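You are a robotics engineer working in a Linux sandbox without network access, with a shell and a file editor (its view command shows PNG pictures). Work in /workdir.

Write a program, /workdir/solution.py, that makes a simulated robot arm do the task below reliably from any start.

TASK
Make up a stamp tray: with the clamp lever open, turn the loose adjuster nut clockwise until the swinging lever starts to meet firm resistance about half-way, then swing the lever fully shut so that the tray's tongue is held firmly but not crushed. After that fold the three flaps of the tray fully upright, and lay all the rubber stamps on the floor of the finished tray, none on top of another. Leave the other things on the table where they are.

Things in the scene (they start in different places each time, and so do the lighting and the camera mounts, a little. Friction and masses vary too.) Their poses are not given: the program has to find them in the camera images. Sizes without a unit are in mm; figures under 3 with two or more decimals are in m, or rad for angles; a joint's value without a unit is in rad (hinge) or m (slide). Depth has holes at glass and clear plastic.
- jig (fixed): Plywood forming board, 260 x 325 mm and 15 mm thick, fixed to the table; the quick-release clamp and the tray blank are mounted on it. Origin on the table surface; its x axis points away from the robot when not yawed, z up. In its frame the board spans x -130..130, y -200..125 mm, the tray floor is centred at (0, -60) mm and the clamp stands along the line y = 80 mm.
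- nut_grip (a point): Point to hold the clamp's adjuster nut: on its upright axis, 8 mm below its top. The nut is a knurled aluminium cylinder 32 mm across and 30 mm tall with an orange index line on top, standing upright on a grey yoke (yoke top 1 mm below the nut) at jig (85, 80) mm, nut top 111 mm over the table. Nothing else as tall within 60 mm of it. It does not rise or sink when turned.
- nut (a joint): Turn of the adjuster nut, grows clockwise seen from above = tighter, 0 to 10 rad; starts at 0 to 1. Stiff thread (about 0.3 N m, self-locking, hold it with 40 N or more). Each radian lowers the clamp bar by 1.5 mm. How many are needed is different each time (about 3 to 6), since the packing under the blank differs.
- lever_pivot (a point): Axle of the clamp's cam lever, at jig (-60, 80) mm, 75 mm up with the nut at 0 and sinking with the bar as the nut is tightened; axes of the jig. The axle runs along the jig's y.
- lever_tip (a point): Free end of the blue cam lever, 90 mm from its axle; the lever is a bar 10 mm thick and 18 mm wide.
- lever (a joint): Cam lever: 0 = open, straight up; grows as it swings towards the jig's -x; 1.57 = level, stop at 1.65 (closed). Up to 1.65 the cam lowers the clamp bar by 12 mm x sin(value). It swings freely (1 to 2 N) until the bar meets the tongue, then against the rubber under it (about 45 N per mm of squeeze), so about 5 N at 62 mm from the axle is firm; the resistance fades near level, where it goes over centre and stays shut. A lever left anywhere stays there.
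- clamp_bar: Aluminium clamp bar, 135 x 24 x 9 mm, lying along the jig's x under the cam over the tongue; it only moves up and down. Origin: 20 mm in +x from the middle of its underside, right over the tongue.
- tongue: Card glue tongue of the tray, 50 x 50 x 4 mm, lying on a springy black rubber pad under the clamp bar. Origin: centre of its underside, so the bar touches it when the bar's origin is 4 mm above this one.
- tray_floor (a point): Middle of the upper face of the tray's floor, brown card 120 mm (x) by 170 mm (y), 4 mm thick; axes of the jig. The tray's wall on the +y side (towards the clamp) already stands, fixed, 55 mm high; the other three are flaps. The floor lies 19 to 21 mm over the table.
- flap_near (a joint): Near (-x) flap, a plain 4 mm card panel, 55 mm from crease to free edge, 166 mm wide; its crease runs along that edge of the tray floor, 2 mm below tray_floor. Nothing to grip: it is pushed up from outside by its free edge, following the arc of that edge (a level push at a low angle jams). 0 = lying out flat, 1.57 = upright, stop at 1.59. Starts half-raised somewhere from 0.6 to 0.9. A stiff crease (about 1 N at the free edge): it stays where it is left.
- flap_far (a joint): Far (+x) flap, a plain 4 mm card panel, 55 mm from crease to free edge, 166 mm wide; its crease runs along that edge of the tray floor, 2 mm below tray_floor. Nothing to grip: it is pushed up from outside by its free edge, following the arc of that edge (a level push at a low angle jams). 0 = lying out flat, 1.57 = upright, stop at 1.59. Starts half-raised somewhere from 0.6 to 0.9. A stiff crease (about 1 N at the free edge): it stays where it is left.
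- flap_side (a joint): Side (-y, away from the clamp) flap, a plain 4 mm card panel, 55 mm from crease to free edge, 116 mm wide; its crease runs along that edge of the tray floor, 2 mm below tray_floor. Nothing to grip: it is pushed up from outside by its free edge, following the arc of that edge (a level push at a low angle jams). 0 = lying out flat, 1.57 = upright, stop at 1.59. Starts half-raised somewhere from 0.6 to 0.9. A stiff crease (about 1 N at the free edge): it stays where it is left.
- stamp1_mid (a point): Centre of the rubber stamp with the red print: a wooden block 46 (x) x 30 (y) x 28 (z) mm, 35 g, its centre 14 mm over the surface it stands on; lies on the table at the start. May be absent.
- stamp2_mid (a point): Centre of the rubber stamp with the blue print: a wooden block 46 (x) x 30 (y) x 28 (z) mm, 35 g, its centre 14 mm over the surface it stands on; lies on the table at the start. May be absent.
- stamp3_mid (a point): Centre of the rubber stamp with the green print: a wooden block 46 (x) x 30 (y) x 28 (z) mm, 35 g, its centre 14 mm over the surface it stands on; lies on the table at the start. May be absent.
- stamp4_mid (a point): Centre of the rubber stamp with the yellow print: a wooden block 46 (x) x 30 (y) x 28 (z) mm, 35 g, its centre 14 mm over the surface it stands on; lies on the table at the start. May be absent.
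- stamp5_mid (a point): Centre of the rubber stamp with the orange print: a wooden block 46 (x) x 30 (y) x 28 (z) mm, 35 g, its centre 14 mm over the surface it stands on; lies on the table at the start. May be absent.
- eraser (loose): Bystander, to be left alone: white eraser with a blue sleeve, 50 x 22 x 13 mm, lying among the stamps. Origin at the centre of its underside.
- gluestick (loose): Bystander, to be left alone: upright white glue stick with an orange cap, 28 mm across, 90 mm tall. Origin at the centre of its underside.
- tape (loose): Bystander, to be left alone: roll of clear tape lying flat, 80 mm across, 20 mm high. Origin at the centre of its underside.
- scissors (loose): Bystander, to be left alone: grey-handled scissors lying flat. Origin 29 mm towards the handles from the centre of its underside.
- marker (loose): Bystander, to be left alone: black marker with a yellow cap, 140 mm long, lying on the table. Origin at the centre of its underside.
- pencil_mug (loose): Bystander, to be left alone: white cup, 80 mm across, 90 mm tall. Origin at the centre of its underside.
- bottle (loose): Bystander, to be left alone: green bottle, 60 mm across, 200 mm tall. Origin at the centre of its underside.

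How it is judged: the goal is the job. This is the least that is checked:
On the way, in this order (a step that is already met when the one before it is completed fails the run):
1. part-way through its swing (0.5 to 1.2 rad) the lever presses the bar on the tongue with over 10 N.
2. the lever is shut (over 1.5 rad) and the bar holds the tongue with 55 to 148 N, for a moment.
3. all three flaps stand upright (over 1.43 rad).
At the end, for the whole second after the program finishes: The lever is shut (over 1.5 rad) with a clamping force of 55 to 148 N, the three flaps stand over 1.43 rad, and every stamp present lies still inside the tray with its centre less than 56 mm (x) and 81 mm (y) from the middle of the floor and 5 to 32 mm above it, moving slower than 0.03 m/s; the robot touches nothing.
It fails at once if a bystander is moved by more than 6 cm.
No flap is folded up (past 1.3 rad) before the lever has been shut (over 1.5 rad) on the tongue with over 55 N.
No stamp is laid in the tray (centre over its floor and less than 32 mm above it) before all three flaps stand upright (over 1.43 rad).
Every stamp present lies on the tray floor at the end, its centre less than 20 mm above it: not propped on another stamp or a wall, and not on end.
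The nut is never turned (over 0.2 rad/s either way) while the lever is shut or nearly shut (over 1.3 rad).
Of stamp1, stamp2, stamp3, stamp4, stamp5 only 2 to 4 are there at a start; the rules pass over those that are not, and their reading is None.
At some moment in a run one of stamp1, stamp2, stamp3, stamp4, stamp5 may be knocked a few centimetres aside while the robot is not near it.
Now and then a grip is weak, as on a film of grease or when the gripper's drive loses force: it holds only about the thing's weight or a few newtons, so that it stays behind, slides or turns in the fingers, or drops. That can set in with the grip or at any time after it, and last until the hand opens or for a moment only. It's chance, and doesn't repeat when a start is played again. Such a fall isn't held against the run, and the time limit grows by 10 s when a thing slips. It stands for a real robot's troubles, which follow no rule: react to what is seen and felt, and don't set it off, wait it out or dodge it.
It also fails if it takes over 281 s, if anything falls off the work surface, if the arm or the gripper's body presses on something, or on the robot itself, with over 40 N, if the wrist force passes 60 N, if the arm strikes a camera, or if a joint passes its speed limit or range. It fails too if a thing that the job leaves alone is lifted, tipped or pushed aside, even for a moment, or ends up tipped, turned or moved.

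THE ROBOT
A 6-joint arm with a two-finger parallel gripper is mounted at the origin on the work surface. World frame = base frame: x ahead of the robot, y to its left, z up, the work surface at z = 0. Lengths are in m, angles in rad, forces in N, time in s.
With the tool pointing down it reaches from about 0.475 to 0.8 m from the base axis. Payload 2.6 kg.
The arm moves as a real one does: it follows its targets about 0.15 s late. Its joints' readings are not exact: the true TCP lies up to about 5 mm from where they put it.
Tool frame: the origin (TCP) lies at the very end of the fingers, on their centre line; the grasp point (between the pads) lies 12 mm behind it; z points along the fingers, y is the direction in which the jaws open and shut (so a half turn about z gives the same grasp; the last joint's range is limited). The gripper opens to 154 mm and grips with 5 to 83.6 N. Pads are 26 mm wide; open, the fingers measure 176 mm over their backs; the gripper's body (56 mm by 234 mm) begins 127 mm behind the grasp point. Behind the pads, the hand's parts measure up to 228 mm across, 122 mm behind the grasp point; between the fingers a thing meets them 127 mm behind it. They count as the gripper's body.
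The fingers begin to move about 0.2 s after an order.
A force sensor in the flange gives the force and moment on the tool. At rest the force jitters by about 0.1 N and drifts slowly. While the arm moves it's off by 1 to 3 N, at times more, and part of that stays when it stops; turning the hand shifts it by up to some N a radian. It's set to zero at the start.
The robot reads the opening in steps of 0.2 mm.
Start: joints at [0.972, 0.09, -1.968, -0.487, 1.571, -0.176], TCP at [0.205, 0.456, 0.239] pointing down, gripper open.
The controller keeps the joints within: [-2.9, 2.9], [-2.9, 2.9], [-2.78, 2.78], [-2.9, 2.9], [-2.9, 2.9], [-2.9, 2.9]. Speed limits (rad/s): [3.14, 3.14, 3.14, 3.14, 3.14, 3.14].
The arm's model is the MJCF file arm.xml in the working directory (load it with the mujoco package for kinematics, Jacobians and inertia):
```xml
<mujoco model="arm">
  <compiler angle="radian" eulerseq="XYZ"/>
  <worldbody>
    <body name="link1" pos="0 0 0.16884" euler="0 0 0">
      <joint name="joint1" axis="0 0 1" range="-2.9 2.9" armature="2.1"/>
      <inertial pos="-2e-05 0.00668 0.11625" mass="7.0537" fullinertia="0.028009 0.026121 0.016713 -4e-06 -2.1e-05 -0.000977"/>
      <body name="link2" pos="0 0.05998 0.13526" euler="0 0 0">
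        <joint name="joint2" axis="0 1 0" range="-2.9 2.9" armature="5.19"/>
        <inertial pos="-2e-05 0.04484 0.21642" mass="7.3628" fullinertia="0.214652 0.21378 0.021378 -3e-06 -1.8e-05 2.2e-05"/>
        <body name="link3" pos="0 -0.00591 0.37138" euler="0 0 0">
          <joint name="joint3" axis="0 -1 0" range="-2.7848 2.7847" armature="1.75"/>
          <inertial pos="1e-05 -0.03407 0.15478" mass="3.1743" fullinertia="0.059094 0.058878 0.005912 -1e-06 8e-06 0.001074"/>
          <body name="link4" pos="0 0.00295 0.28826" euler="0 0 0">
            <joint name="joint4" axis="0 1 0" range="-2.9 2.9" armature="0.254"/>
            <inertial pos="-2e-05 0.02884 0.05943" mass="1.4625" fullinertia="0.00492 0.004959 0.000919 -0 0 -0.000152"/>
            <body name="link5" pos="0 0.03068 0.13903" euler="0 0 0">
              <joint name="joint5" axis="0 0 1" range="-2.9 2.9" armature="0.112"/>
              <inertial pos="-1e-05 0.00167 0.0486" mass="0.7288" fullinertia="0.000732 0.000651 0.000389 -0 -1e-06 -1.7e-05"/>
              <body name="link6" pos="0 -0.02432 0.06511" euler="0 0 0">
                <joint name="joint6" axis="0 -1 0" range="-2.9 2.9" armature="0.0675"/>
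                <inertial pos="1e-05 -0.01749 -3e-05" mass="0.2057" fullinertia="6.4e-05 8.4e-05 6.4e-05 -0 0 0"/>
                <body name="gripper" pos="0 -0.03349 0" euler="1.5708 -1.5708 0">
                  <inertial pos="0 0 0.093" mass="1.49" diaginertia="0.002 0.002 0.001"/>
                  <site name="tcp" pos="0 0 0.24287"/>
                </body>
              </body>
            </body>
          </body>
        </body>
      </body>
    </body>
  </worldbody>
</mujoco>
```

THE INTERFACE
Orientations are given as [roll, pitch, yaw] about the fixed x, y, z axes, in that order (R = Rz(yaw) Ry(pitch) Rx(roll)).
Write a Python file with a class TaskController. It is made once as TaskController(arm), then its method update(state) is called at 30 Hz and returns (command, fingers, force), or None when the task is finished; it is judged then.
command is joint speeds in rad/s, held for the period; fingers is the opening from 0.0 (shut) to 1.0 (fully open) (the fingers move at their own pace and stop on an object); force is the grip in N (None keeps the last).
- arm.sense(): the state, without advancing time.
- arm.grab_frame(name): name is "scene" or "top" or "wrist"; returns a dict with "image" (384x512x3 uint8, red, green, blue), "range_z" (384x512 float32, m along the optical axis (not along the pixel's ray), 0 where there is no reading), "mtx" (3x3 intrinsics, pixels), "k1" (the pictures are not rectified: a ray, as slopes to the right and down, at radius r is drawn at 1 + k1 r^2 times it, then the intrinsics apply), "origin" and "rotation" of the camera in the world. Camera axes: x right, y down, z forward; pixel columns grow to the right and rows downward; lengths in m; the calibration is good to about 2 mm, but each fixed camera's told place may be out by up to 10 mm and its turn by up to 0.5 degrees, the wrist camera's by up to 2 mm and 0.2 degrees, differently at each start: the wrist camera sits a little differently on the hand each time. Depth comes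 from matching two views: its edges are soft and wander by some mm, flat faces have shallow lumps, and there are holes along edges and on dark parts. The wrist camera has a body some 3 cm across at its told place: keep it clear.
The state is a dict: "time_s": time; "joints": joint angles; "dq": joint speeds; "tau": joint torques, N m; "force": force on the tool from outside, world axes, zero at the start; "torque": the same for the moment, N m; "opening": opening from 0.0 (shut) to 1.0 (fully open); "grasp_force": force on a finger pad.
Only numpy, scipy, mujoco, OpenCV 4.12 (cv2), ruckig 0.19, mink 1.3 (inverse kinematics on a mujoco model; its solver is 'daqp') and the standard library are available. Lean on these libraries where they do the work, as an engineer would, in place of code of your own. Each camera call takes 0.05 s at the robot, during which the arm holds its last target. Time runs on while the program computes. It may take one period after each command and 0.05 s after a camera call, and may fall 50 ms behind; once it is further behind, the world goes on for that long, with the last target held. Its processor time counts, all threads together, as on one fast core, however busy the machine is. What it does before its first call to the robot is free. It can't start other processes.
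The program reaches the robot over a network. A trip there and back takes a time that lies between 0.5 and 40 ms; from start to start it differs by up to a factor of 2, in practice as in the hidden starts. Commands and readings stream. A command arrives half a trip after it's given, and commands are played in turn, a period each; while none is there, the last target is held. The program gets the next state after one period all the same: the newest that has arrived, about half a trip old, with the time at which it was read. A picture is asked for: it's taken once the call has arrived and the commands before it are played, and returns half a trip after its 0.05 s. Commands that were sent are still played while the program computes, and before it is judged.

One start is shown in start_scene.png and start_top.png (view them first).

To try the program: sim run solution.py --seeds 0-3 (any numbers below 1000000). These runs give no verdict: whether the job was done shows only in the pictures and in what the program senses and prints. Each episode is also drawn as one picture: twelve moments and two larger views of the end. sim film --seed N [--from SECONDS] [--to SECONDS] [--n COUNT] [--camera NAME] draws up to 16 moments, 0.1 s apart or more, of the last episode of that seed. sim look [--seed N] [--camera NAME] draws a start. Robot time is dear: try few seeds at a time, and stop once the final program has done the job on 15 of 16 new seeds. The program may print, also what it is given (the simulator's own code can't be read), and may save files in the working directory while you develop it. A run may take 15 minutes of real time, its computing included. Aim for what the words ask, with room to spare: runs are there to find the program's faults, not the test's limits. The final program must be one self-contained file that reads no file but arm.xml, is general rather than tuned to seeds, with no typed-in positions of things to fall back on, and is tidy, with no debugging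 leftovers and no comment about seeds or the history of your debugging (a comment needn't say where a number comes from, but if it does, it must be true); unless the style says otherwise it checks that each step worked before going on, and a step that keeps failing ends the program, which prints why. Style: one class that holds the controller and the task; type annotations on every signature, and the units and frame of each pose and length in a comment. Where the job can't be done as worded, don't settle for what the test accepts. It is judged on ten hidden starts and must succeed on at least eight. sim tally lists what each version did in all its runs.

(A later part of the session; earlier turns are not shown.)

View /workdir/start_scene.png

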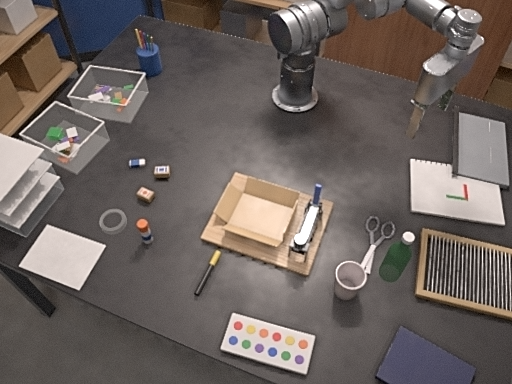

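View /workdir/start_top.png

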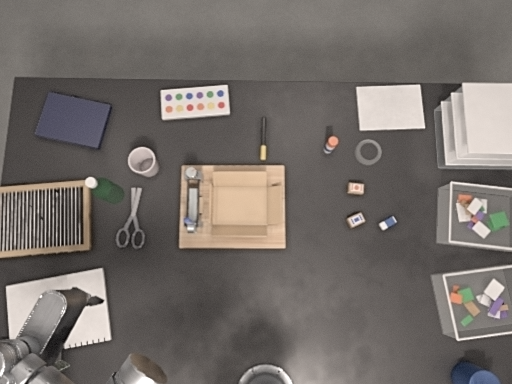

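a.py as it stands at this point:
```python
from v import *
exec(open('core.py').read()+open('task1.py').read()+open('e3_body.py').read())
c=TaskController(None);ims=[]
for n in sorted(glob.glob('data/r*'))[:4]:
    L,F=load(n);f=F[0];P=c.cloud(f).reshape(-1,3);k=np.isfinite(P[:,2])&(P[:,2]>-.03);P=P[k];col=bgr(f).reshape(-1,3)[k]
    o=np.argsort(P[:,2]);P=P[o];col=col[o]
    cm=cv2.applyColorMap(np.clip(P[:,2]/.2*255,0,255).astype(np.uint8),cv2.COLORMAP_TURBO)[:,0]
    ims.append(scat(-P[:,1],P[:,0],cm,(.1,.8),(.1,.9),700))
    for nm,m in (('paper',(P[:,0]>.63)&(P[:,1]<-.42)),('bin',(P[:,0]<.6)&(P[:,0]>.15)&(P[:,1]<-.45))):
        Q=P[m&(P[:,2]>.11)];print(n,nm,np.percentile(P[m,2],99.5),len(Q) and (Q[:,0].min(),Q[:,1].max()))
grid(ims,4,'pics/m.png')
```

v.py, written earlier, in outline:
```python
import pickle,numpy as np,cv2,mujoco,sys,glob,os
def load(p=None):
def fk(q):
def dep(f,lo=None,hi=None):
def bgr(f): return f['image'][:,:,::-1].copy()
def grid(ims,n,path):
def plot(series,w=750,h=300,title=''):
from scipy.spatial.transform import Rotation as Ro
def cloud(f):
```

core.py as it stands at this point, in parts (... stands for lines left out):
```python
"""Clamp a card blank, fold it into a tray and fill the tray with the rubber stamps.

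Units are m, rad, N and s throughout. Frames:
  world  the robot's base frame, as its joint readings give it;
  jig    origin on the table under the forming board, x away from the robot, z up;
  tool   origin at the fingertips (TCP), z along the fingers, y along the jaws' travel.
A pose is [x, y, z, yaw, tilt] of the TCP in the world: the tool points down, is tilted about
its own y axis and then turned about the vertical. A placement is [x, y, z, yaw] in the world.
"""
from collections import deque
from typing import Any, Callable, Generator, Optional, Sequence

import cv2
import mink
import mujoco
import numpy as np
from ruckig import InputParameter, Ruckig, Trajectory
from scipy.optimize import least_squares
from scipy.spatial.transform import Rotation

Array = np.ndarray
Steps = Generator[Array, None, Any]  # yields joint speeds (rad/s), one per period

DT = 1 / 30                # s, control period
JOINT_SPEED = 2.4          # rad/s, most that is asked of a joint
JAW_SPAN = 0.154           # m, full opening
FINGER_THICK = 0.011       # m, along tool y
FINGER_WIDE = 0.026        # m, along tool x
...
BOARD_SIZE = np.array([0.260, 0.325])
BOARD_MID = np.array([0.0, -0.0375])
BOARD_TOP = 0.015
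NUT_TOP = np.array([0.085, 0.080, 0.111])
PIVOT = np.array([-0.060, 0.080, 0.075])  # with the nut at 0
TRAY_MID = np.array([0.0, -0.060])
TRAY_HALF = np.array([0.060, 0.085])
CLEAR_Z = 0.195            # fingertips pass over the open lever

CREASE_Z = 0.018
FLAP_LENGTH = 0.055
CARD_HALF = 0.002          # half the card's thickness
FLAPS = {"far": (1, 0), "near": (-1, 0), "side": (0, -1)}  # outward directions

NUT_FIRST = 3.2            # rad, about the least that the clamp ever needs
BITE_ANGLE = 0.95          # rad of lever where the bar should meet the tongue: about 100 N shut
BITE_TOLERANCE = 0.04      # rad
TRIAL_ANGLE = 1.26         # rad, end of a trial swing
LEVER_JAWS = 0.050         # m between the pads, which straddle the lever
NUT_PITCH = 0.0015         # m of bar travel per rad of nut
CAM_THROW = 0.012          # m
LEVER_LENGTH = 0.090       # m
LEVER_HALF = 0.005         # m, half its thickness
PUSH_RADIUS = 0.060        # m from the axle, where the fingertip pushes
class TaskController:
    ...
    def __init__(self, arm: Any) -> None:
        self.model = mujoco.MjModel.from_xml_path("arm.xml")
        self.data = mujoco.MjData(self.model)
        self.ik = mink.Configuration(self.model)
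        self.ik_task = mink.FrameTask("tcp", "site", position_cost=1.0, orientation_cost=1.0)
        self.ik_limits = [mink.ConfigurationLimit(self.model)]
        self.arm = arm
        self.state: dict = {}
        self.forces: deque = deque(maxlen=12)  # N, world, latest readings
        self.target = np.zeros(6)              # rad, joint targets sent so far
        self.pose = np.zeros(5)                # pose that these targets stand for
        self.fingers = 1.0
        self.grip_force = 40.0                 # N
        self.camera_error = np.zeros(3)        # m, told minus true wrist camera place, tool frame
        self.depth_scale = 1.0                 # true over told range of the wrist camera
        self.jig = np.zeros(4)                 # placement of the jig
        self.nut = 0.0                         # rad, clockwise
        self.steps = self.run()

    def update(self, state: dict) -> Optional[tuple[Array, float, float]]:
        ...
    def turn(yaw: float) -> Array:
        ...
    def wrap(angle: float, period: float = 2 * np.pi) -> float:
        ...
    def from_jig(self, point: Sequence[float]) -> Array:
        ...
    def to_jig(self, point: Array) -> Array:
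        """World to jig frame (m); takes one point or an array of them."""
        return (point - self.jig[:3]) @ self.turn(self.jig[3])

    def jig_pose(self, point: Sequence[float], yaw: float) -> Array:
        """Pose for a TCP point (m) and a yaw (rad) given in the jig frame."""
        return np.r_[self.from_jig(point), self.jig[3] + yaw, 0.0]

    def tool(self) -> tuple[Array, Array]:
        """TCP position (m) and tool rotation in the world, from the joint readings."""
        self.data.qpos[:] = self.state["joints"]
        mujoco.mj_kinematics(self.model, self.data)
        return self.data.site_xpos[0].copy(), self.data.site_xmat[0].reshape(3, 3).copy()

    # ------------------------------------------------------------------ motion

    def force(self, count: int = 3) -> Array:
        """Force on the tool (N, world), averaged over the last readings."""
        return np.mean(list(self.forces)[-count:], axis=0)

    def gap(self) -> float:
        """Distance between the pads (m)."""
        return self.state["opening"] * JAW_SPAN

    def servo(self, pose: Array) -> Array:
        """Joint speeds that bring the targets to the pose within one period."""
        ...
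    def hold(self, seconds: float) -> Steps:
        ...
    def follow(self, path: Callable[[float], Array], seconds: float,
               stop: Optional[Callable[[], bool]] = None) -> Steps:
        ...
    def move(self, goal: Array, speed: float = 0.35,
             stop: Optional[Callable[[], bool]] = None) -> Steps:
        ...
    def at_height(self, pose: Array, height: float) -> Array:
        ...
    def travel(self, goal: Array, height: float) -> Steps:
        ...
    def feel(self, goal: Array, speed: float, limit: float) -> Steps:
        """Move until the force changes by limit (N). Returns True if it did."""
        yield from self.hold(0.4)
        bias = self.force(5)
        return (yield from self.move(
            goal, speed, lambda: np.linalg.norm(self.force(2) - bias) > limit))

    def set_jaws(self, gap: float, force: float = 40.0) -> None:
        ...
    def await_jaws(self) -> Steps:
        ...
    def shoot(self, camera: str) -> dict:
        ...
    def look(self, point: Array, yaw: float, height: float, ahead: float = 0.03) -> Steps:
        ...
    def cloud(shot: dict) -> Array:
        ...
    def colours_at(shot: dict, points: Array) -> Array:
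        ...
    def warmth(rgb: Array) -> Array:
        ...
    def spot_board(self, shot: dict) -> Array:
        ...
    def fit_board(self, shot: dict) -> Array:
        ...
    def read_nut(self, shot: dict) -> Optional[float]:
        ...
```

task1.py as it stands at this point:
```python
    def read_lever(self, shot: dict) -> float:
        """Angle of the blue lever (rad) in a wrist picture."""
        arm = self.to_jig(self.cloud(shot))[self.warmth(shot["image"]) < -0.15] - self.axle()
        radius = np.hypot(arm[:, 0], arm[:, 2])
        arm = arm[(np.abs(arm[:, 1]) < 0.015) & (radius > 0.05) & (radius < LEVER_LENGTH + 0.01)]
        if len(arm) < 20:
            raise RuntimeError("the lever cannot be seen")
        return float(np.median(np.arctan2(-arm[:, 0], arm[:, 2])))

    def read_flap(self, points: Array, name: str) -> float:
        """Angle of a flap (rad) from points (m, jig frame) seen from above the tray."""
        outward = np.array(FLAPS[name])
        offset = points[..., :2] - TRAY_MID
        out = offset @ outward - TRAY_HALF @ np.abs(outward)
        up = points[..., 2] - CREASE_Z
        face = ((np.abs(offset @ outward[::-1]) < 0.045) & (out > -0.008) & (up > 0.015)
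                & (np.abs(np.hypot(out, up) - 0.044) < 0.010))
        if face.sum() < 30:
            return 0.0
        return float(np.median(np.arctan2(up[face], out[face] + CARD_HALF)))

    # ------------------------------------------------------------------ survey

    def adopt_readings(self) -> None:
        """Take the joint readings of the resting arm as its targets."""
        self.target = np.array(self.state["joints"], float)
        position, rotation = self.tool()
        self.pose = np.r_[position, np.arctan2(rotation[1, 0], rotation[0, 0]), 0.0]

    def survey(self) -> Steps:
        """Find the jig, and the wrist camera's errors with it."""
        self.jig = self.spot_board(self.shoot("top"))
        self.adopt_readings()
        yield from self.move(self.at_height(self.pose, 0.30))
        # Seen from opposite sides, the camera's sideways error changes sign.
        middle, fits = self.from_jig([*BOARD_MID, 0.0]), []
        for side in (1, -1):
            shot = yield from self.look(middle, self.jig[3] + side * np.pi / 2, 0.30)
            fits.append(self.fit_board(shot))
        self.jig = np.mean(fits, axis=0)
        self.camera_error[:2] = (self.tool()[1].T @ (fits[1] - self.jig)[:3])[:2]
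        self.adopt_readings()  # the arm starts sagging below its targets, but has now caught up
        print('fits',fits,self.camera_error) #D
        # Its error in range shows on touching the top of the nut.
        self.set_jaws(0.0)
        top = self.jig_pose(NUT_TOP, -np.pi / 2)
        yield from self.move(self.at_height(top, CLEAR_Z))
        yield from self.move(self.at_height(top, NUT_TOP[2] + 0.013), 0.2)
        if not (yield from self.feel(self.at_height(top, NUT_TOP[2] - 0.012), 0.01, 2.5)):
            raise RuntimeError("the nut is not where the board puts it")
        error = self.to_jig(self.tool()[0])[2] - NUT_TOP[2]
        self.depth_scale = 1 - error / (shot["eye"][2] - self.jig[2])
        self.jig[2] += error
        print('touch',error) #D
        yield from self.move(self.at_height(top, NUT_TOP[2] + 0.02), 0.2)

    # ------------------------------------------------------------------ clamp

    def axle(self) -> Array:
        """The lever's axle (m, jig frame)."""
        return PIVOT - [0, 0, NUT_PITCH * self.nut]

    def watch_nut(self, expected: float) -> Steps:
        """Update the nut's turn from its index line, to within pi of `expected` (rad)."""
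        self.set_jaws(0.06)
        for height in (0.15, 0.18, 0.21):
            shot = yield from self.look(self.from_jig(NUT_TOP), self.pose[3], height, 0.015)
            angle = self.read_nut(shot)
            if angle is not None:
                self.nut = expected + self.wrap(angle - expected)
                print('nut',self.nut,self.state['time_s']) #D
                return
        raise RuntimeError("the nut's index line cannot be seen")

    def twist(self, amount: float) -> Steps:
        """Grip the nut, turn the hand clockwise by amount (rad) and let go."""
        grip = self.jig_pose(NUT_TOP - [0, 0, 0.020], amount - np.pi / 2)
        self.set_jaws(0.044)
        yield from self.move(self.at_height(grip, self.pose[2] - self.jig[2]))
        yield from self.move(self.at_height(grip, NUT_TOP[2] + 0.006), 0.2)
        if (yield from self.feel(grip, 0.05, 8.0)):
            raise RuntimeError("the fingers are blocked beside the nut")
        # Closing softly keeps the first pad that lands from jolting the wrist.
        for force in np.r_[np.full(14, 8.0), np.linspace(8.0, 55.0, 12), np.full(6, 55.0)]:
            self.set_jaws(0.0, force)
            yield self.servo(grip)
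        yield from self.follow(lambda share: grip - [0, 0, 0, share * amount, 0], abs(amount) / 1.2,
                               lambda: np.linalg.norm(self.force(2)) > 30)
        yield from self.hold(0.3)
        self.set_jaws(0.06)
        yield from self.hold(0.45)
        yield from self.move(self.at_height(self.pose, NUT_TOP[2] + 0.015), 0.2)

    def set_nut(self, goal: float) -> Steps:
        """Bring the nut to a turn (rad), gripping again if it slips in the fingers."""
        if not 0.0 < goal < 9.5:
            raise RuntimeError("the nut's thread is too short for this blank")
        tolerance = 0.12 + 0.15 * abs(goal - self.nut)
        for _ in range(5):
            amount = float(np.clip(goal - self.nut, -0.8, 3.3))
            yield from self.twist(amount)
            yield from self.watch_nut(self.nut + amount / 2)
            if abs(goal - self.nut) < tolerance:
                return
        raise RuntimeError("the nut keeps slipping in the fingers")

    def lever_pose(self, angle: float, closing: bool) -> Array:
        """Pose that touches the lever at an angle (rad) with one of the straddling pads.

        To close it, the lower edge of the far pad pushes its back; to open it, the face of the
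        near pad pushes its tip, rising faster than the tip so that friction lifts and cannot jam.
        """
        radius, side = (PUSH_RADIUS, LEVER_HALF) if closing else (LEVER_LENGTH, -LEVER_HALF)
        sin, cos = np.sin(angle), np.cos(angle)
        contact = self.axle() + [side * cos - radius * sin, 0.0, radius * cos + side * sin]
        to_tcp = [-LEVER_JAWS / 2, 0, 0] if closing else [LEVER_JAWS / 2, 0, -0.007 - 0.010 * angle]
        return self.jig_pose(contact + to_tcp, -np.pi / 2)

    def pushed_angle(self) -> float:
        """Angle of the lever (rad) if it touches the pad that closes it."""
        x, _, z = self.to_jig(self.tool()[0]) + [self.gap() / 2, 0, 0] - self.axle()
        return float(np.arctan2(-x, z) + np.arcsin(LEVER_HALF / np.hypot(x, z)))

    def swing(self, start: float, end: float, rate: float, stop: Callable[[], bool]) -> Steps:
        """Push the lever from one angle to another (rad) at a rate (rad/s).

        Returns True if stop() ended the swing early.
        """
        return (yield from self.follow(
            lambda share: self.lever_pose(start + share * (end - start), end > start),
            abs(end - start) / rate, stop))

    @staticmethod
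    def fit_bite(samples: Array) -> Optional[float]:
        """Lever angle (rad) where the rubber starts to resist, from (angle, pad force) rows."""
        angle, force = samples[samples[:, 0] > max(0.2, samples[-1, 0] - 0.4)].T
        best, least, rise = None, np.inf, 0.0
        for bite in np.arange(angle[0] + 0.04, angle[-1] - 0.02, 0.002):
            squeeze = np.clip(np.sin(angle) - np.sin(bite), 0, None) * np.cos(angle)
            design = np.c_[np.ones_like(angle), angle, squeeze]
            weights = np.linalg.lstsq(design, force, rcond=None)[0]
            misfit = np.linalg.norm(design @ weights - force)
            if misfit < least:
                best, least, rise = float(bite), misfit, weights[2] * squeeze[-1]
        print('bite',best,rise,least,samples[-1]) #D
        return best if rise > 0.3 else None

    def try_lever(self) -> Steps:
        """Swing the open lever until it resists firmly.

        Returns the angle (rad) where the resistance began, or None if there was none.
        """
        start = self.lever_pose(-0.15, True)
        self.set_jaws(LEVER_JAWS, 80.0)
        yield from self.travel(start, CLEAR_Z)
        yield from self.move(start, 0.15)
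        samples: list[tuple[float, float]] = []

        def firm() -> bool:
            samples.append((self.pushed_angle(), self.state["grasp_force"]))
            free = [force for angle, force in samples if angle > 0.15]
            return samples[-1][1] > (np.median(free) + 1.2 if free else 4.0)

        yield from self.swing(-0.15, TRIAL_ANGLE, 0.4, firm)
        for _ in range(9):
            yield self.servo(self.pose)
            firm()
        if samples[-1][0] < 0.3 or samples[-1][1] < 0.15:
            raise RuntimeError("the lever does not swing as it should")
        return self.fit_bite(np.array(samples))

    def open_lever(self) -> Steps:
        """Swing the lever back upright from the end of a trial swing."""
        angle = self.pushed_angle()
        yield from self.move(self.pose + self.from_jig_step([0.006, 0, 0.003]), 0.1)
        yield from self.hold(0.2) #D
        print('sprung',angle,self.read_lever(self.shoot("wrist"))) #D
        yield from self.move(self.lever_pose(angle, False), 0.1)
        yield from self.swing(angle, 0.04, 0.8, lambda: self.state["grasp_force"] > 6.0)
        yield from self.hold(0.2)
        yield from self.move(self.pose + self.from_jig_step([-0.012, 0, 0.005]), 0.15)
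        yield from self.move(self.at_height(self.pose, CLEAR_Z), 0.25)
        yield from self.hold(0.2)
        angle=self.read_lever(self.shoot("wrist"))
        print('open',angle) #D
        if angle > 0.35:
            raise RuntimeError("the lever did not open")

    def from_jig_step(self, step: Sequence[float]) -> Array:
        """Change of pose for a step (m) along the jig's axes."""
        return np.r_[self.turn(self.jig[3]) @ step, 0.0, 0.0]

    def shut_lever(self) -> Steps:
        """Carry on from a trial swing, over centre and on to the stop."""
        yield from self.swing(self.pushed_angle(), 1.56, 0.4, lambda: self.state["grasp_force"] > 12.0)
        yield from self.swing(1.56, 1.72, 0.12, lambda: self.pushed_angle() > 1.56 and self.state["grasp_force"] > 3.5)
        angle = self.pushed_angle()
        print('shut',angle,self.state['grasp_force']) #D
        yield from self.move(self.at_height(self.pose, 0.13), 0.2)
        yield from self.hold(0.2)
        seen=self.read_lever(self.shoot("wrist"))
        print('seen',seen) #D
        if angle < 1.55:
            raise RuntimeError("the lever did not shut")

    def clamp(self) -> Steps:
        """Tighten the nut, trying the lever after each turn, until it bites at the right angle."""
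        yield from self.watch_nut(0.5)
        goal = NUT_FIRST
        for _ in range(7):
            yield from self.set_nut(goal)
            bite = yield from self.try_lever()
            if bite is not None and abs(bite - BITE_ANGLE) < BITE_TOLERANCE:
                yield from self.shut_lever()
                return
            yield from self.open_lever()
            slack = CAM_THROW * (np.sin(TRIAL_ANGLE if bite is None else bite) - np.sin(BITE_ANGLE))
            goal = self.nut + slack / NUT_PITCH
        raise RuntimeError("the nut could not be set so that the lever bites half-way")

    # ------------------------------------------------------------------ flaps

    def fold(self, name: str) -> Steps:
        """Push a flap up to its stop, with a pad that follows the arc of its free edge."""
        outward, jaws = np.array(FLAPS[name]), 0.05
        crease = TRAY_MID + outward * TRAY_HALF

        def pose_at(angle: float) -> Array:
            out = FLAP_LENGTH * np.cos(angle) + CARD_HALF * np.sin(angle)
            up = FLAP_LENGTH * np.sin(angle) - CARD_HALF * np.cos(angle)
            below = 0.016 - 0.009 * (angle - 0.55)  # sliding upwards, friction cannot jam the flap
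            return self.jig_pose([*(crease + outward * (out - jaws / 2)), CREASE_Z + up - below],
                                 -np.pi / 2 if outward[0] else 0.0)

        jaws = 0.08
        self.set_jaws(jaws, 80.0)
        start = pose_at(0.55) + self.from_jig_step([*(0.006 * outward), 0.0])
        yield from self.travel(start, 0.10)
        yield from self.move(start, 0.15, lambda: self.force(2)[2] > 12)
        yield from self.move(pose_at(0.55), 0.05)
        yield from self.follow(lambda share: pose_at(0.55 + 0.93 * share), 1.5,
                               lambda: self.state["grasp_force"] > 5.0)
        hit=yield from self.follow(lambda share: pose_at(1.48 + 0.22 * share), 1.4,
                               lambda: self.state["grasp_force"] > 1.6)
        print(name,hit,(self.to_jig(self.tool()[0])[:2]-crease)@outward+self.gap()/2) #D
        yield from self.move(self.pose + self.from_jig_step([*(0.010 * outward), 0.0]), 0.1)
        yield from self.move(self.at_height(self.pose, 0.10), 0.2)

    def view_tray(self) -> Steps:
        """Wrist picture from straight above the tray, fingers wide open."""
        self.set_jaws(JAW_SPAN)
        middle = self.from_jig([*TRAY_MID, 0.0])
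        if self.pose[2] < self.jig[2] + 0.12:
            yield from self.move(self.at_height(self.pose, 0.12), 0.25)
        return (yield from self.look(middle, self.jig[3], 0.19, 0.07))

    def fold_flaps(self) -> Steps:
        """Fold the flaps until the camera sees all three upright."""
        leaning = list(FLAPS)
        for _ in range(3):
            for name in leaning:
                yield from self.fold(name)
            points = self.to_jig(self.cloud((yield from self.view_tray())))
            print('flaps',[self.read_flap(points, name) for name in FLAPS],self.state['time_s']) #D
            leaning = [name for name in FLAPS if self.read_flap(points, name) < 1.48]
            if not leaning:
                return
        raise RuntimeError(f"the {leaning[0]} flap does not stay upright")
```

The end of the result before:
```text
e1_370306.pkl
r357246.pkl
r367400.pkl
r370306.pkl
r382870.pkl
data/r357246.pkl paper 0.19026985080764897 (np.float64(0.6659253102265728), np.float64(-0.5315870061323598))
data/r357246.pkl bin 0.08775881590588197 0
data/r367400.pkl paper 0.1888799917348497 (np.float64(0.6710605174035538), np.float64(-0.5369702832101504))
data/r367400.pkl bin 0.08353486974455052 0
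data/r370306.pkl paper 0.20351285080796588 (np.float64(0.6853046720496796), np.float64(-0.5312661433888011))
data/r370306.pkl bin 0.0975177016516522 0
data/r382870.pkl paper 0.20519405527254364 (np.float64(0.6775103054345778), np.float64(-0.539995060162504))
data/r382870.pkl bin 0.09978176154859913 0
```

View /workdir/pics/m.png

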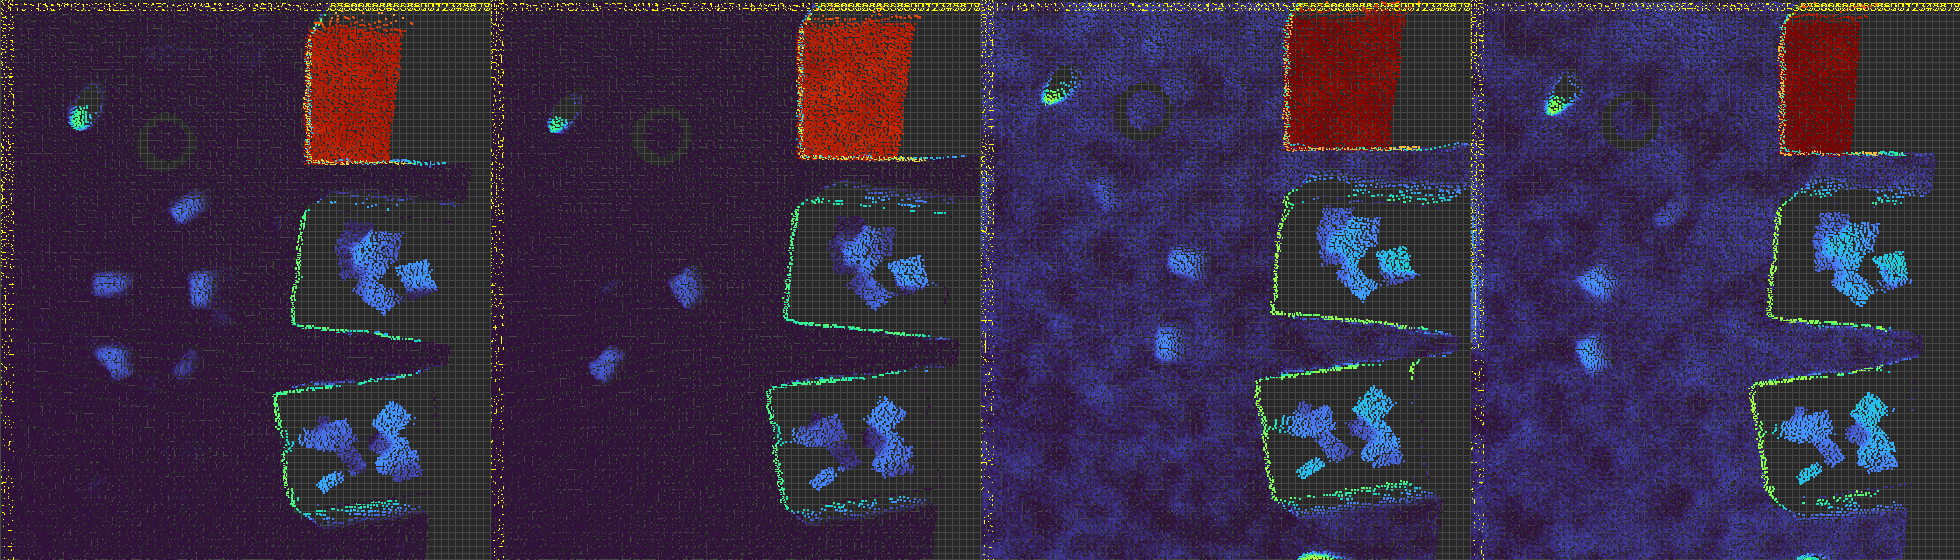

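```bash
cd /workdir; python - <<'E'
s=open('core.py').read()
s=s.replace("NUT_FIRST = 3.2            # rad, about the least that the clamp ever needs","NUT_FIRST = 3.0            # rad, about the least that the clamp needs")
s=s.replace("BITE_ANGLE = 0.95          # rad of lever where the bar should meet the tongue: about 100 N shut\nBITE_TOLERANCE = 0.04 ","BITE_ANGLE = 0.91          # rad of lever where the bar should meet the tongue: 2.5 mm of squeeze\nBITE_TOLERANCE = 0.035")
s=s.replace("CREASE_Z = 0.018\n","FLOOR_Z = 0.020\nCREASE_Z = 0.018\n")
s=s.replace("""CLEAR_Z = 0.195            # fingertips pass over the open lever
""","""CLEAR_Z = 0.190            # fingertips pass over the open lever
CARRY_Z = 0.110            # a held stamp passes over the walls and the glue stick
""")
s=s.replace("""

class TaskController""","""
STAMP_FLAT = (0.046, 0.030)    # m, outline of a stamp that lies flat
STAMP_ON_END = (0.030, 0.028)  # m, and of one that stands on end
GRIP_DEPTH = 0.022             # m from a stamp's top down to the fingertips

# Plan view: a grid in the jig frame (m) over the tray and the table on that side of the clamp.
CELL = 0.002
PLAN_X, PLAN_Y = np.meshgrid(np.arange(-0.36, 0.30, CELL), np.arange(-0.64, 0.04, CELL), indexing="ij")
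PLAN = np.dstack([PLAN_X, PLAN_Y])
OFF_BOARD = (np.abs(PLAN - BOARD_MID) - BOARD_SIZE / 2).max(-1)  # m outside the board's edge
OFF_TRAY = (np.abs(PLAN - TRAY_MID) - TRAY_HALF).max(-1)         # m outside the tray's creases
GROUND = np.where(OFF_TRAY < 0, FLOOR_Z, np.where(OFF_BOARD < 0, BOARD_TOP, 0.0))


class TaskController""")
s=s.replace("from scipy.optimize","from scipy import ndimage\nfrom scipy.optimize")
s=s.replace('''        return (yield from self.move(
            goal, speed, lambda: np.linalg.norm(self.force(2) - bias) > limit))
''','''        touched = yield from self.move(
            goal, speed, lambda: np.linalg.norm(self.force(2) - bias) > limit)
        if touched:  # the targets have run ahead of the arm: take them back
            yield self.servo(np.r_[self.tool()[0], self.pose[3:]])
        return touched
''')
s=s.replace('''    def tool(self)''','''    def jig_step(self, step: Sequence[float]) -> Array:
        """Change of pose for a step (m) along the jig's axes."""
        return np.r_[self.turn(self.jig[3]) @ step, 0.0, 0.0]

    def tool(self)''')
s=s.replace('''    def gap(self)''','''    def pad_force(self) -> float:
        """Force on a pad (N). A push with one pad alone reads at half its size."""
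        return self.state["grasp_force"]

    def gap(self)''')
s=s.replace("A pose is [x","A stamp is [x, y, z, yaw, rise]: the middle of its top and the direction of its length in the jig\nframe, and the height of that top over whatever surface lies under it.\nA pose is [x")
open('core.py','w').write(s)

s=open('task1.py').read()
a=s.index("    def from_jig_step");b=s.index("    def clamp(self)")
s=s[:a]+'''    def shut_lever(self) -> Steps:
        """Carry on from a trial swing, over centre and on to the stop."""
        yield from self.swing(self.pushed_angle(), 1.56, 0.4, lambda: self.pad_force() > 14.0)
        level = self.pad_force()
        yield from self.swing(1.56, 1.72, 0.12, lambda: self.pad_force() > level + 2.0)
        pushed = self.pushed_angle()
        yield from self.move(self.at_height(self.pose, 0.12), 0.2)
        yield from self.hold(0.2)
        print('shut',pushed,level,self.read_lever(self.shoot("wrist"))) #D
        if pushed < 1.57 or self.read_lever(self.shoot("wrist")) < 1.5:
            raise RuntimeError("the lever did not shut")

'''+s[b:]
s=s.replace("from_jig_step","jig_step").replace('self.state["grasp_force"]','self.pad_force()')
s=s.replace("""        yield from self.hold(0.2) #D
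        print('sprung',angle,self.read_lever(self.shoot("wrist"))) #D
""","").replace("""        angle=self.read_lever(self.shoot("wrist"))
        print('open',angle) #D
        if angle > 0.35:""","""        if self.read_lever(self.shoot("wrist")) > 0.35:""")
s=s.replace("outward, jaws = np.array(FLAPS[name]), 0.05","outward, jaws = np.array(FLAPS[name]), 0.08").replace("        jaws = 0.08\n","")
s=s.replace("hit=yield from self.follow","yield from self.follow").replace("print(name,hit,","print(name,")
s=s.replace("""        yield from self.move(start, 0.15, lambda: self.force(2)[2] > 12)
""","""        if (yield from self.feel(start, 0.12, 12.0)):
            raise RuntimeError(f"the fingers are blocked beside the {name} flap")
""")
a=s.index("    def fold_flaps")
s=s[:a]+'''    def inspect_tray(self) -> Steps:
        """Look at the tray and fold up any flap that leans. Returns a picture with all upright."""
        for _ in range(3):
            shot = yield from self.view_tray()
            points = self.to_jig(self.cloud(shot))
            print('flaps',np.array([self.read_flap(points, name) for name in FLAPS]),self.state['time_s']) #D
            leaning = [name for name in FLAPS if self.read_flap(points, name) < 1.49]
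            if not leaning:
                return shot
            for name in leaning:
                yield from self.fold(name)
        raise RuntimeError(f"the {leaning[0]} flap does not stay upright")

'''
open('task1.py','w').write(s)
E
cat > task2.py <<'E'
    # ------------------------------------------------------------------ finding stamps

    def plan_view(self, shot: dict) -> tuple[Array, Array]:
        """Height over the table (m, NaN if unseen) and warmth of colour for each cell of PLAN."""
        points = self.to_jig(self.cloud(shot))
        robot = ndimage.maximum_filter(points[..., 2] > 0.125, 13)  # with its blurred outline
        cells = np.rint((np.nan_to_num(points[..., :2], nan=9.0) - PLAN[0, 0]) / CELL).astype(int)
        keep = ~robot & ((cells >= 0) & (cells < GROUND.shape)).all(-1)
        index = np.ravel_multi_index(cells[keep].T, GROUND.shape)
        sums = np.dstack([np.bincount(index, values[keep], GROUND.size).reshape(GROUND.shape)
                          for values in (np.ones(keep.shape), points[..., 2], self.warmth(shot["image"]))])
        sums = np.where(sums[..., :1] > 0, sums, cv2.boxFilter(sums, -1, (3, 3), normalize=False))
        count = np.where(sums[..., 0] > 0.5, sums[..., 0], np.nan)
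        height, warmth = sums[..., 1] / count, sums[..., 2] / count
        # Level the heights on the bare table.
        table = (OFF_BOARD > 0.02) & (np.abs(height) < 0.03)
        spots, seen = np.c_[PLAN[table], np.ones(table.sum())][::17], height[table][::17]
        plane = least_squares(lambda v: spots @ v - seen, [0, 0, np.median(seen)],
                              loss="cauchy", f_scale=0.003).x
        return height - PLAN @ plane[:2] - plane[2], warmth

    @staticmethod
    def outside(points: Array, middle: Array, yaw: float, size: Sequence[float]) -> Array:
        """How far (m) plan points lie outside a rectangle whose length points along yaw (rad)."""
        x, y = points[..., 0] - middle[0], points[..., 1] - middle[1]
        sin, cos = np.sin(yaw), np.cos(yaw)
        return np.maximum(np.abs(x * cos + y * sin) - size[0] / 2,
                          np.abs(y * cos - x * sin) - size[1] / 2)

    def fit_outline(self, face: Array, size: Sequence[float]) -> tuple[Array, float]:
        """Middle (m) and yaw (rad) of the rectangle of a size (m) that best fits a mask on PLAN."""
        rows, columns = np.nonzero(face)
        crop = np.s_[max(rows.min() - 2, 0):rows.max() + 3, max(columns.min() - 2, 0):columns.max() + 3]
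        offsets = np.dstack(np.mgrid[-17:18, -17:18]) * CELL
        best = (-np.inf, np.zeros(2), 0.0)
        for yaw in np.arange(0, np.pi, np.pi / 60):
            beyond = self.outside(offsets, np.zeros(2), yaw, size)
            template = np.interp(beyond, [-0.002, 0.002, 0.004, 0.006], [1, -0.4, -0.4, 0])
            score = cv2.filter2D(face[crop].astype(float), -1, template, borderType=cv2.BORDER_CONSTANT)
            if score.max() > best[0]:
                best = (score.max(), PLAN[crop][score > score.max() - 2].mean(0), yaw)
        return best[1:]

    @staticmethod
    def on_end(rise: float) -> bool:
        """Whether a top this high (m) is that of a stamp on end or propped up at a slant."""
        return 0.037 < rise < 0.051

    def find_stamps(self, height: Array, warmth: Array) -> list[Array]:
        """The stamps in a plan view: wooden blocks of about the right size on open ground."""
        rise = height - GROUND
        fixtures = (np.abs(OFF_TRAY) < 0.007) | ((PLAN_Y > TRAY_MID[1] + TRAY_HALF[1]) & (OFF_BOARD < 0.05))
        raised = (rise > 0.016) & (rise < 0.07) & ~fixtures & ndimage.maximum_filter(warmth > 0.09, 13)
        labels, count = ndimage.label(ndimage.binary_opening(raised, np.ones((5, 5))))
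        stamps = []
        for label in range(1, count + 1):
            blob = labels == label
            if not 5e-4 < blob.sum() * CELL ** 2 < 7e-3:
                continue
            around = ndimage.maximum_filter(blob, 17) & ~ndimage.maximum_filter(blob, 7)
            if np.mean((rise[around] < 0.01) | (OFF_BOARD[around] < 0)) < 0.5:
                continue
            while blob.sum() * CELL ** 2 > 4e-4:  # stamps that touch share a blob: highest first
                top = np.percentile(rise[blob], 85)
                size = STAMP_ON_END if self.on_end(top) else STAMP_FLAT
                middle, yaw = self.fit_outline(blob & (rise > top - 0.011), size)
                beyond = self.outside(PLAN, middle, yaw, size)
                face = blob & (beyond < 0)
                if not face.any():
                    break
                stamps.append(np.r_[middle, np.percentile(height[face], 75), yaw,
                                    np.percentile(rise[face], 75)])
                blob = ndimage.binary_opening(blob & (beyond > 0.004), np.ones((7, 7)))
        return [stamp for stamp in stamps if stamp[4] > 0.019]

    @staticmethod
    def in_tray(stamp: Array) -> bool:
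        return bool((np.abs(stamp[:2] - TRAY_MID) < TRAY_HALF).all())

    def is_laid(self, stamp: Array) -> bool:
        return self.in_tray(stamp) and stamp[4] < 0.035

    # ------------------------------------------------------------------ moving stamps

    def plan_grasp(self, stamp: Array, height: Array) -> tuple[Array, float, bool]:
        """Pose and jaw gap (m) with room for the fingers; True if it grips the stamp's ends."""
        size = STAMP_ON_END if self.on_end(stamp[4]) else STAMP_FLAT
        tips = stamp[2] - GRIP_DEPTH
        unseen = ndimage.binary_opening(np.isnan(height), np.ones((3, 3)))  # may be clear plastic
        others = ((height > tips - 0.001) | unseen) & (np.abs(OFF_TRAY) > 0.010)
        others &= self.outside(PLAN, stamp, stamp[3], size) > 0.006
        blocked = PLAN[(others | (np.abs(OFF_TRAY) < CARD_HALF))
                       & (np.linalg.norm(PLAN - stamp[:2], axis=-1) < 0.08)]
        options = []
        for by_ends, slack, shift in product((False, True), (0.026, 0.016, 0.009), (0, -1, 1, -2, 2)):
            yaw, jaws = stamp[3] + by_ends * np.pi / 2, size[not by_ends] + slack
            along, across = self.turn(yaw)[:2, :2].T
            middle = stamp[:2] + shift * size[by_ends] / 8 * along
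            room = min(self.outside(blocked, middle + side * (jaws + FINGER_THICK) / 2 * across, yaw,
                                    (FINGER_WIDE, FINGER_THICK)).min(initial=0.008) for side in (1, -1))
            score = min(room, slack / 2) - 0.002 * by_ends - 0.0007 * abs(shift) + 0.01 * slack
            options.append((score, room, middle, yaw, jaws, by_ends))
        _, room, middle, yaw, jaws, by_ends = max(options, key=lambda option: option[0])
        print('grasp',stamp,room,jaws,by_ends,middle-stamp[:2]) #D
        if room < 0:
            raise RuntimeError("there is no room for the fingers beside a stamp")
        return self.jig_pose([*middle, tips], self.wrap(yaw + 0.3, np.pi) - 0.3), jaws, by_ends

    def plan_slot(self, laid: list[Array], by_ends: bool) -> Array:
        """Pose that lays a held stamp on the tray floor, as far into a free corner as is safe."""
        room = -OFF_TRAY - CARD_HALF
        for stamp in laid:
            room = np.minimum(room, self.outside(PLAN, stamp, stamp[3], STAMP_FLAT))
        held = np.array(STAMP_FLAT[::-1] if by_ends else STAMP_FLAT)
        hand = np.array([FINGER_WIDE, held[1] + 0.010 + 2 * FINGER_THICK])
        options = []
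        for yaw, order in ((0.0, 1), (-np.pi / 2, -1)):
            clear = np.minimum(*(ndimage.minimum_filter(room, np.rint(size[::order] / CELL / 2).astype(int) * 2 + 1)
                                 for size in (held, hand)))
            score = np.minimum(clear, 0.006) + 0.02 * np.abs(PLAN - TRAY_MID).sum(-1) - 0.001 * (order < 0)
            cell = np.unravel_index(np.argmax(np.where(clear > 0, score, -1)), score.shape)
            options.append((clear[cell] > 0, score[cell], cell, yaw))
        free, _, cell, yaw = max(options)
        if not free:
            raise RuntimeError("there is no room left on the tray floor")
        return self.jig_pose([*PLAN[cell], FLOOR_Z + 0.028 - GRIP_DEPTH], yaw)

    def holding(self) -> bool:
        return self.gap() > 0.022

    def pick(self, grasp: Array, jaws: float) -> Steps:
        """Grip a stamp and lift it. Returns whether it came along."""
        self.set_jaws(jaws)
        yield from self.move(self.at_height(grasp, CARRY_Z))
        yield from self.move(grasp + [0, 0, GRIP_DEPTH + 0.008, 0, 0], 0.25)
        if (yield from self.feel(grasp, 0.04, 5.0)):
            print('blocked') #D
            return False
        yield from self.hold(0.1)
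        self.set_jaws(0.0, 15.0)
        yield from self.await_jaws()
        print('grip',self.gap(),self.pad_force()) #D
        if not self.holding() or self.pad_force() < 7.0:
            self.set_jaws(jaws)
            yield from self.await_jaws()
            return False
        yield from self.move(self.at_height(self.pose, CARRY_Z), 0.2, lambda: not self.holding())
        return self.holding()

    def put_down(self, goal: Array) -> Steps:
        """Carry the held stamp to a pose, lower it until it touches, and let go."""
        for pose, speed in ((self.at_height(goal, CARRY_Z), 0.3), (goal + [0, 0, 0.022, 0, 0], 0.12)):
            if (yield from self.move(pose, speed, lambda: not self.holding())):
                print('dropped',self.to_jig(self.pose[:3])) #D
                return
        yield from self.feel(goal - [0, 0, 0.008, 0, 0], 0.02, 2.5)
        print('put',self.to_jig(self.tool()[0]),self.gap(),self.pad_force()) #D
        self.set_jaws(self.gap() + 0.010)
        yield from self.hold(0.5)

    def fetch(self, seen: Array, laid: list[Array]) -> Steps:
        """Take a close look at a stamp and move it into the tray."""
        self.set_jaws(0.07)
        height, warmth = self.plan_view(
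            (yield from self.look(self.from_jig(seen[:3]), self.jig[3], 0.14, 0.075)))
        distance = lambda stamp: np.linalg.norm(stamp[:2] - seen[:2])
        stamps = [stamp for stamp in self.find_stamps(height, warmth)
                  if stamp[4] > 0.024 and distance(stamp) < 0.07 and not self.is_laid(stamp)]
        if not stamps:
            print('nothing at',seen) #D
            self.decoys.append(seen[:2])
            return
        stamp = min(stamps, key=distance)
        grasp, jaws, by_ends = self.plan_grasp(stamp, height)
        if self.on_end(stamp[4]) and self.vacated:
            # Set down at a slant on the table, it falls flat and is fetched again from there.
            spot = self.vacated[-1]
            goal = np.r_[spot[:2], self.jig[2] + 0.022, np.arctan2(spot[1], spot[0]) + np.pi / 2, -0.8]
        else:
            goal = self.plan_slot(laid, by_ends)
        if (yield from self.pick(grasp, jaws)):
            if stamp[2] < 0.035:
                self.vacated.append(grasp[:2])
            yield from self.put_down(goal)
        yield from self.move(self.at_height(self.pose, CARRY_Z), 0.2)

    def fill_tray(self) -> Steps:
        """Fetch stamps until all that can be seen lie flat on the tray floor."""
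        total = 0
        for _ in range(14):
            near = self.find_stamps(*self.plan_view((yield from self.inspect_tray())))
            far = self.find_stamps(*self.plan_view(self.shoot("top")))
            laid = [stamp for stamp in near if self.is_laid(stamp)]
            on_board = lambda stamp: self.outside(stamp, BOARD_MID, 0.0, BOARD_SIZE) < 0.03
            strays = [stamp for stamp in near if on_board(stamp) and not self.is_laid(stamp)]
            strays += [stamp for stamp in far if not on_board(stamp)
                       and all(np.linalg.norm(stamp[:2] - decoy) > 0.015 for decoy in self.decoys)]
            print('laid',np.array(laid),'strays',np.array(strays)) #D
            total = max(total, len(laid))
            if not strays:
                if len(laid) < max(total, 2):
                    raise RuntimeError("a stamp is missing from the tray and cannot be found")
                print(f"Done: {len(laid)} stamps lie in the tray.")
                return
            yield from self.fetch(strays[0], laid)
        raise RuntimeError("a stamp keeps failing to end up on the tray floor")

    def run(self) -> Steps:
        yield from self.survey()
        yield from self.clamp()
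        for name in FLAPS:
            yield from self.fold(name)
        yield from self.fill_tray()
E
sed -i 's/^from typing/from itertools import product\nfrom typing/; s/^        self.steps = self.run()/        self.decoys: list[Array] = []          # m, jig x and y of things that proved not to be stamps\n        self.vacated: list[Array] = []         # m, world x and y where stamps were taken from the table\n&/' core.py
cat > build.sh <<'E'
cat core.py task1.py task2.py > full.py; grep -v '#D$' full.py > solution.py; cat full.py devwrap.py > dev.py
E
sh build.sh
cat > a.py <<'E'
from v import *
import time
exec(open('full.py').read())
c=TaskController(None);ims=[]
for n in sorted(glob.glob('data/r*')):
    L,F=load(n);c.jig=F[-1]['jig']
    for f in [F[0]]+F[-3:]:
        t=time.time();h,w=c.plan_view(f);S=c.find_stamps(h,w);print(n,f['name'],time.time()-t);print(np.array(S))
        if f['name']=='wrist':
            for s in S: c.plan_grasp(s,h)
laid=[]
for i in range(4):
    p=c.plan_slot(laid,False);q=c.to_jig(p[:3]);print(q,p[3]-c.jig[3]);laid.append(np.r_[q,p[3]-c.jig[3],.028])
laid=[]
for i in range(4):
    p=c.plan_slot(laid,True);q=c.to_jig(p[:3]);print(q,p[3]-c.jig[3]);laid.append(np.r_[q,p[3]-c.jig[3]+np.pi/2,.028])
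E
python a.py
```

```text
data/r357246.pkl top 0.5018415451049805
[[-0.118  -0.409   0.028   0.7854  0.028 ]
 [-0.0875 -0.05    0.0542  1.5708  0.0392]
 [-0.09   -0.085   0.0513  1.3614  0.0363]
 [-0.0853 -0.0153  0.0528  1.4137  0.0378]
 [-0.0883 -0.1257  0.0499  1.4661  0.0349]
 [-0.0868  0.0145  0.0481  1.8326  0.0331]
 [ 0.0224 -0.1732  0.0529  0.3665  0.0379]
 [-0.0344 -0.1752  0.051   2.8798  0.036 ]
 [-0.012  -0.386   0.0266  1.6755  0.0266]
 [ 0.002  -0.516   0.0303  0.1047  0.0303]
 [ 0.09   -0.027   0.0499  1.7279  0.0349]
 [ 0.089  -0.079   0.0471  1.5184  0.0321]
 [ 0.084  -0.128   0.0463  1.6755  0.0313]
 [ 0.0893  0.009   0.0468  0.1047  0.0318]
 [ 0.113  -0.478   0.0307  2.3562  0.0307]]
data/r357246.pkl wrist 0.030686140060424805
[]
data/r357246.pkl top 0.13535833358764648
[[-0.121  -0.412   0.0256  0.3665  0.0256]
 [-0.008  -0.389   0.028   1.7802  0.028 ]
 [ 0.002  -0.518   0.0313  0.1047  0.0313]
 [ 0.112  -0.481   0.0286  2.3562  0.0286]]
data/r357246.pkl wrist 0.13851380348205566
[[-0.116  -0.412   0.0282  0.7854  0.0282]
 [-0.004  -0.383   0.0278  1.6232  0.0278]
 [ 0.008  -0.511   0.0282  0.1571  0.0282]
 [ 0.1187 -0.4733  0.028   2.3562  0.028 ]]
grasp [-0.116  -0.412   0.0282  0.7854  0.0282] 0.006301515190164968 0.072 True [0. 0.]
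grasp [-0.004  -0.383   0.0278  1.6232  0.0278] 0.008 0.055999999999999994 False [0. 0.]
grasp [ 0.008  -0.511   0.0282  0.1571  0.0282] 0.008 0.055999999999999994 False [0. 0.]
grasp [ 0.1187 -0.4733  0.028   2.3562  0.028 ] 0.007483597829610798 0.046 False [-0.0081  0.0081]
data/r367400.pkl top 0.3708038330078125
[[-0.148  -0.424   0.0277  2.5656  0.0277]
 [-0.088  -0.1023  0.0446  1.6232  0.0296]
 [-0.088   0.      0.0431  1.5184  0.0281]
 [-0.089  -0.051   0.042   1.4661  0.027 ]
 [-0.033  -0.53    0.0286  0.6283  0.0286]
 [ 0.018  -0.178   0.0506  2.8274  0.0356]
 [-0.032  -0.18    0.0479  0.1047  0.0329]
 [ 0.088  -0.128   0.0543  2.8274  0.0393]
 [ 0.092  -0.01    0.0503  1.7802  0.0353]
 [ 0.09   -0.071   0.0538  1.5708  0.0388]
 [ 0.0891 -0.0988  0.0493  2.3038  0.0343]]
data/r367400.pkl wrist 0.026526212692260742
[]
data/r367400.pkl top 0.08345270156860352
[[-0.148  -0.43    0.0285  2.4609  0.0285]
 [-0.029  -0.528   0.0269  2.9322  0.0269]]
data/r367400.pkl wrist 0.08648538589477539
[[-0.149  -0.424   0.0282  2.4086  0.0282]
 [-0.028  -0.528   0.0281  0.576   0.0281]]
grasp [-0.149  -0.424   0.0282  2.4086  0.0282] 0.008 0.055999999999999994 False [0. 0.]
grasp [-0.028  -0.528   0.0281  0.576   0.0281] 0.008 0.055999999999999994 False [0. 0.]
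data/r370306.pkl top 0.39541172981262207
[[-0.08   -0.02    0.0444  1.5184  0.0294]
 [-0.08   -0.07    0.0439  1.5184  0.0289]
 [-0.082  -0.12    0.0416  1.6755  0.0266]
 [-0.057  -0.486   0.0265  0.1047  0.0265]
 [-0.019  -0.174   0.047   3.0892  0.032 ]
 [ 0.0345 -0.1765  0.0482  3.0369  0.0332]
 [ 0.064  -0.494   0.0263  1.4661  0.0263]
 [ 0.1    -0.0977  0.0487  1.5184  0.0337]
 [ 0.102  -0.029   0.0483  1.6755  0.0333]
 [ 0.0975  0.0106  0.0481  1.3614  0.0331]
 [ 0.098  -0.134   0.0457  0.      0.0307]]
data/r370306.pkl wrist 0.120819091796875
[[-0.092  -0.019   0.0493  1.8326  0.0343]
 [-0.0915 -0.0578  0.0481  1.2566  0.0331]
 [ 0.0807 -0.0027  0.0401  1.885   0.0251]]
grasp [-0.092  -0.019   0.0493  1.8326  0.0343] -0.0036874935077143792 0.039 False [0. 0.]
Traceback (most recent call last):
  File "/workdir/a.py", line 10, in <module>
    for s in S: c.plan_grasp(s,h)
                ~~~~~~~~~~~~^^^^^
  File "<string>", line 708, in plan_grasp
RuntimeError: there is no room for the fingers beside a stamp
```

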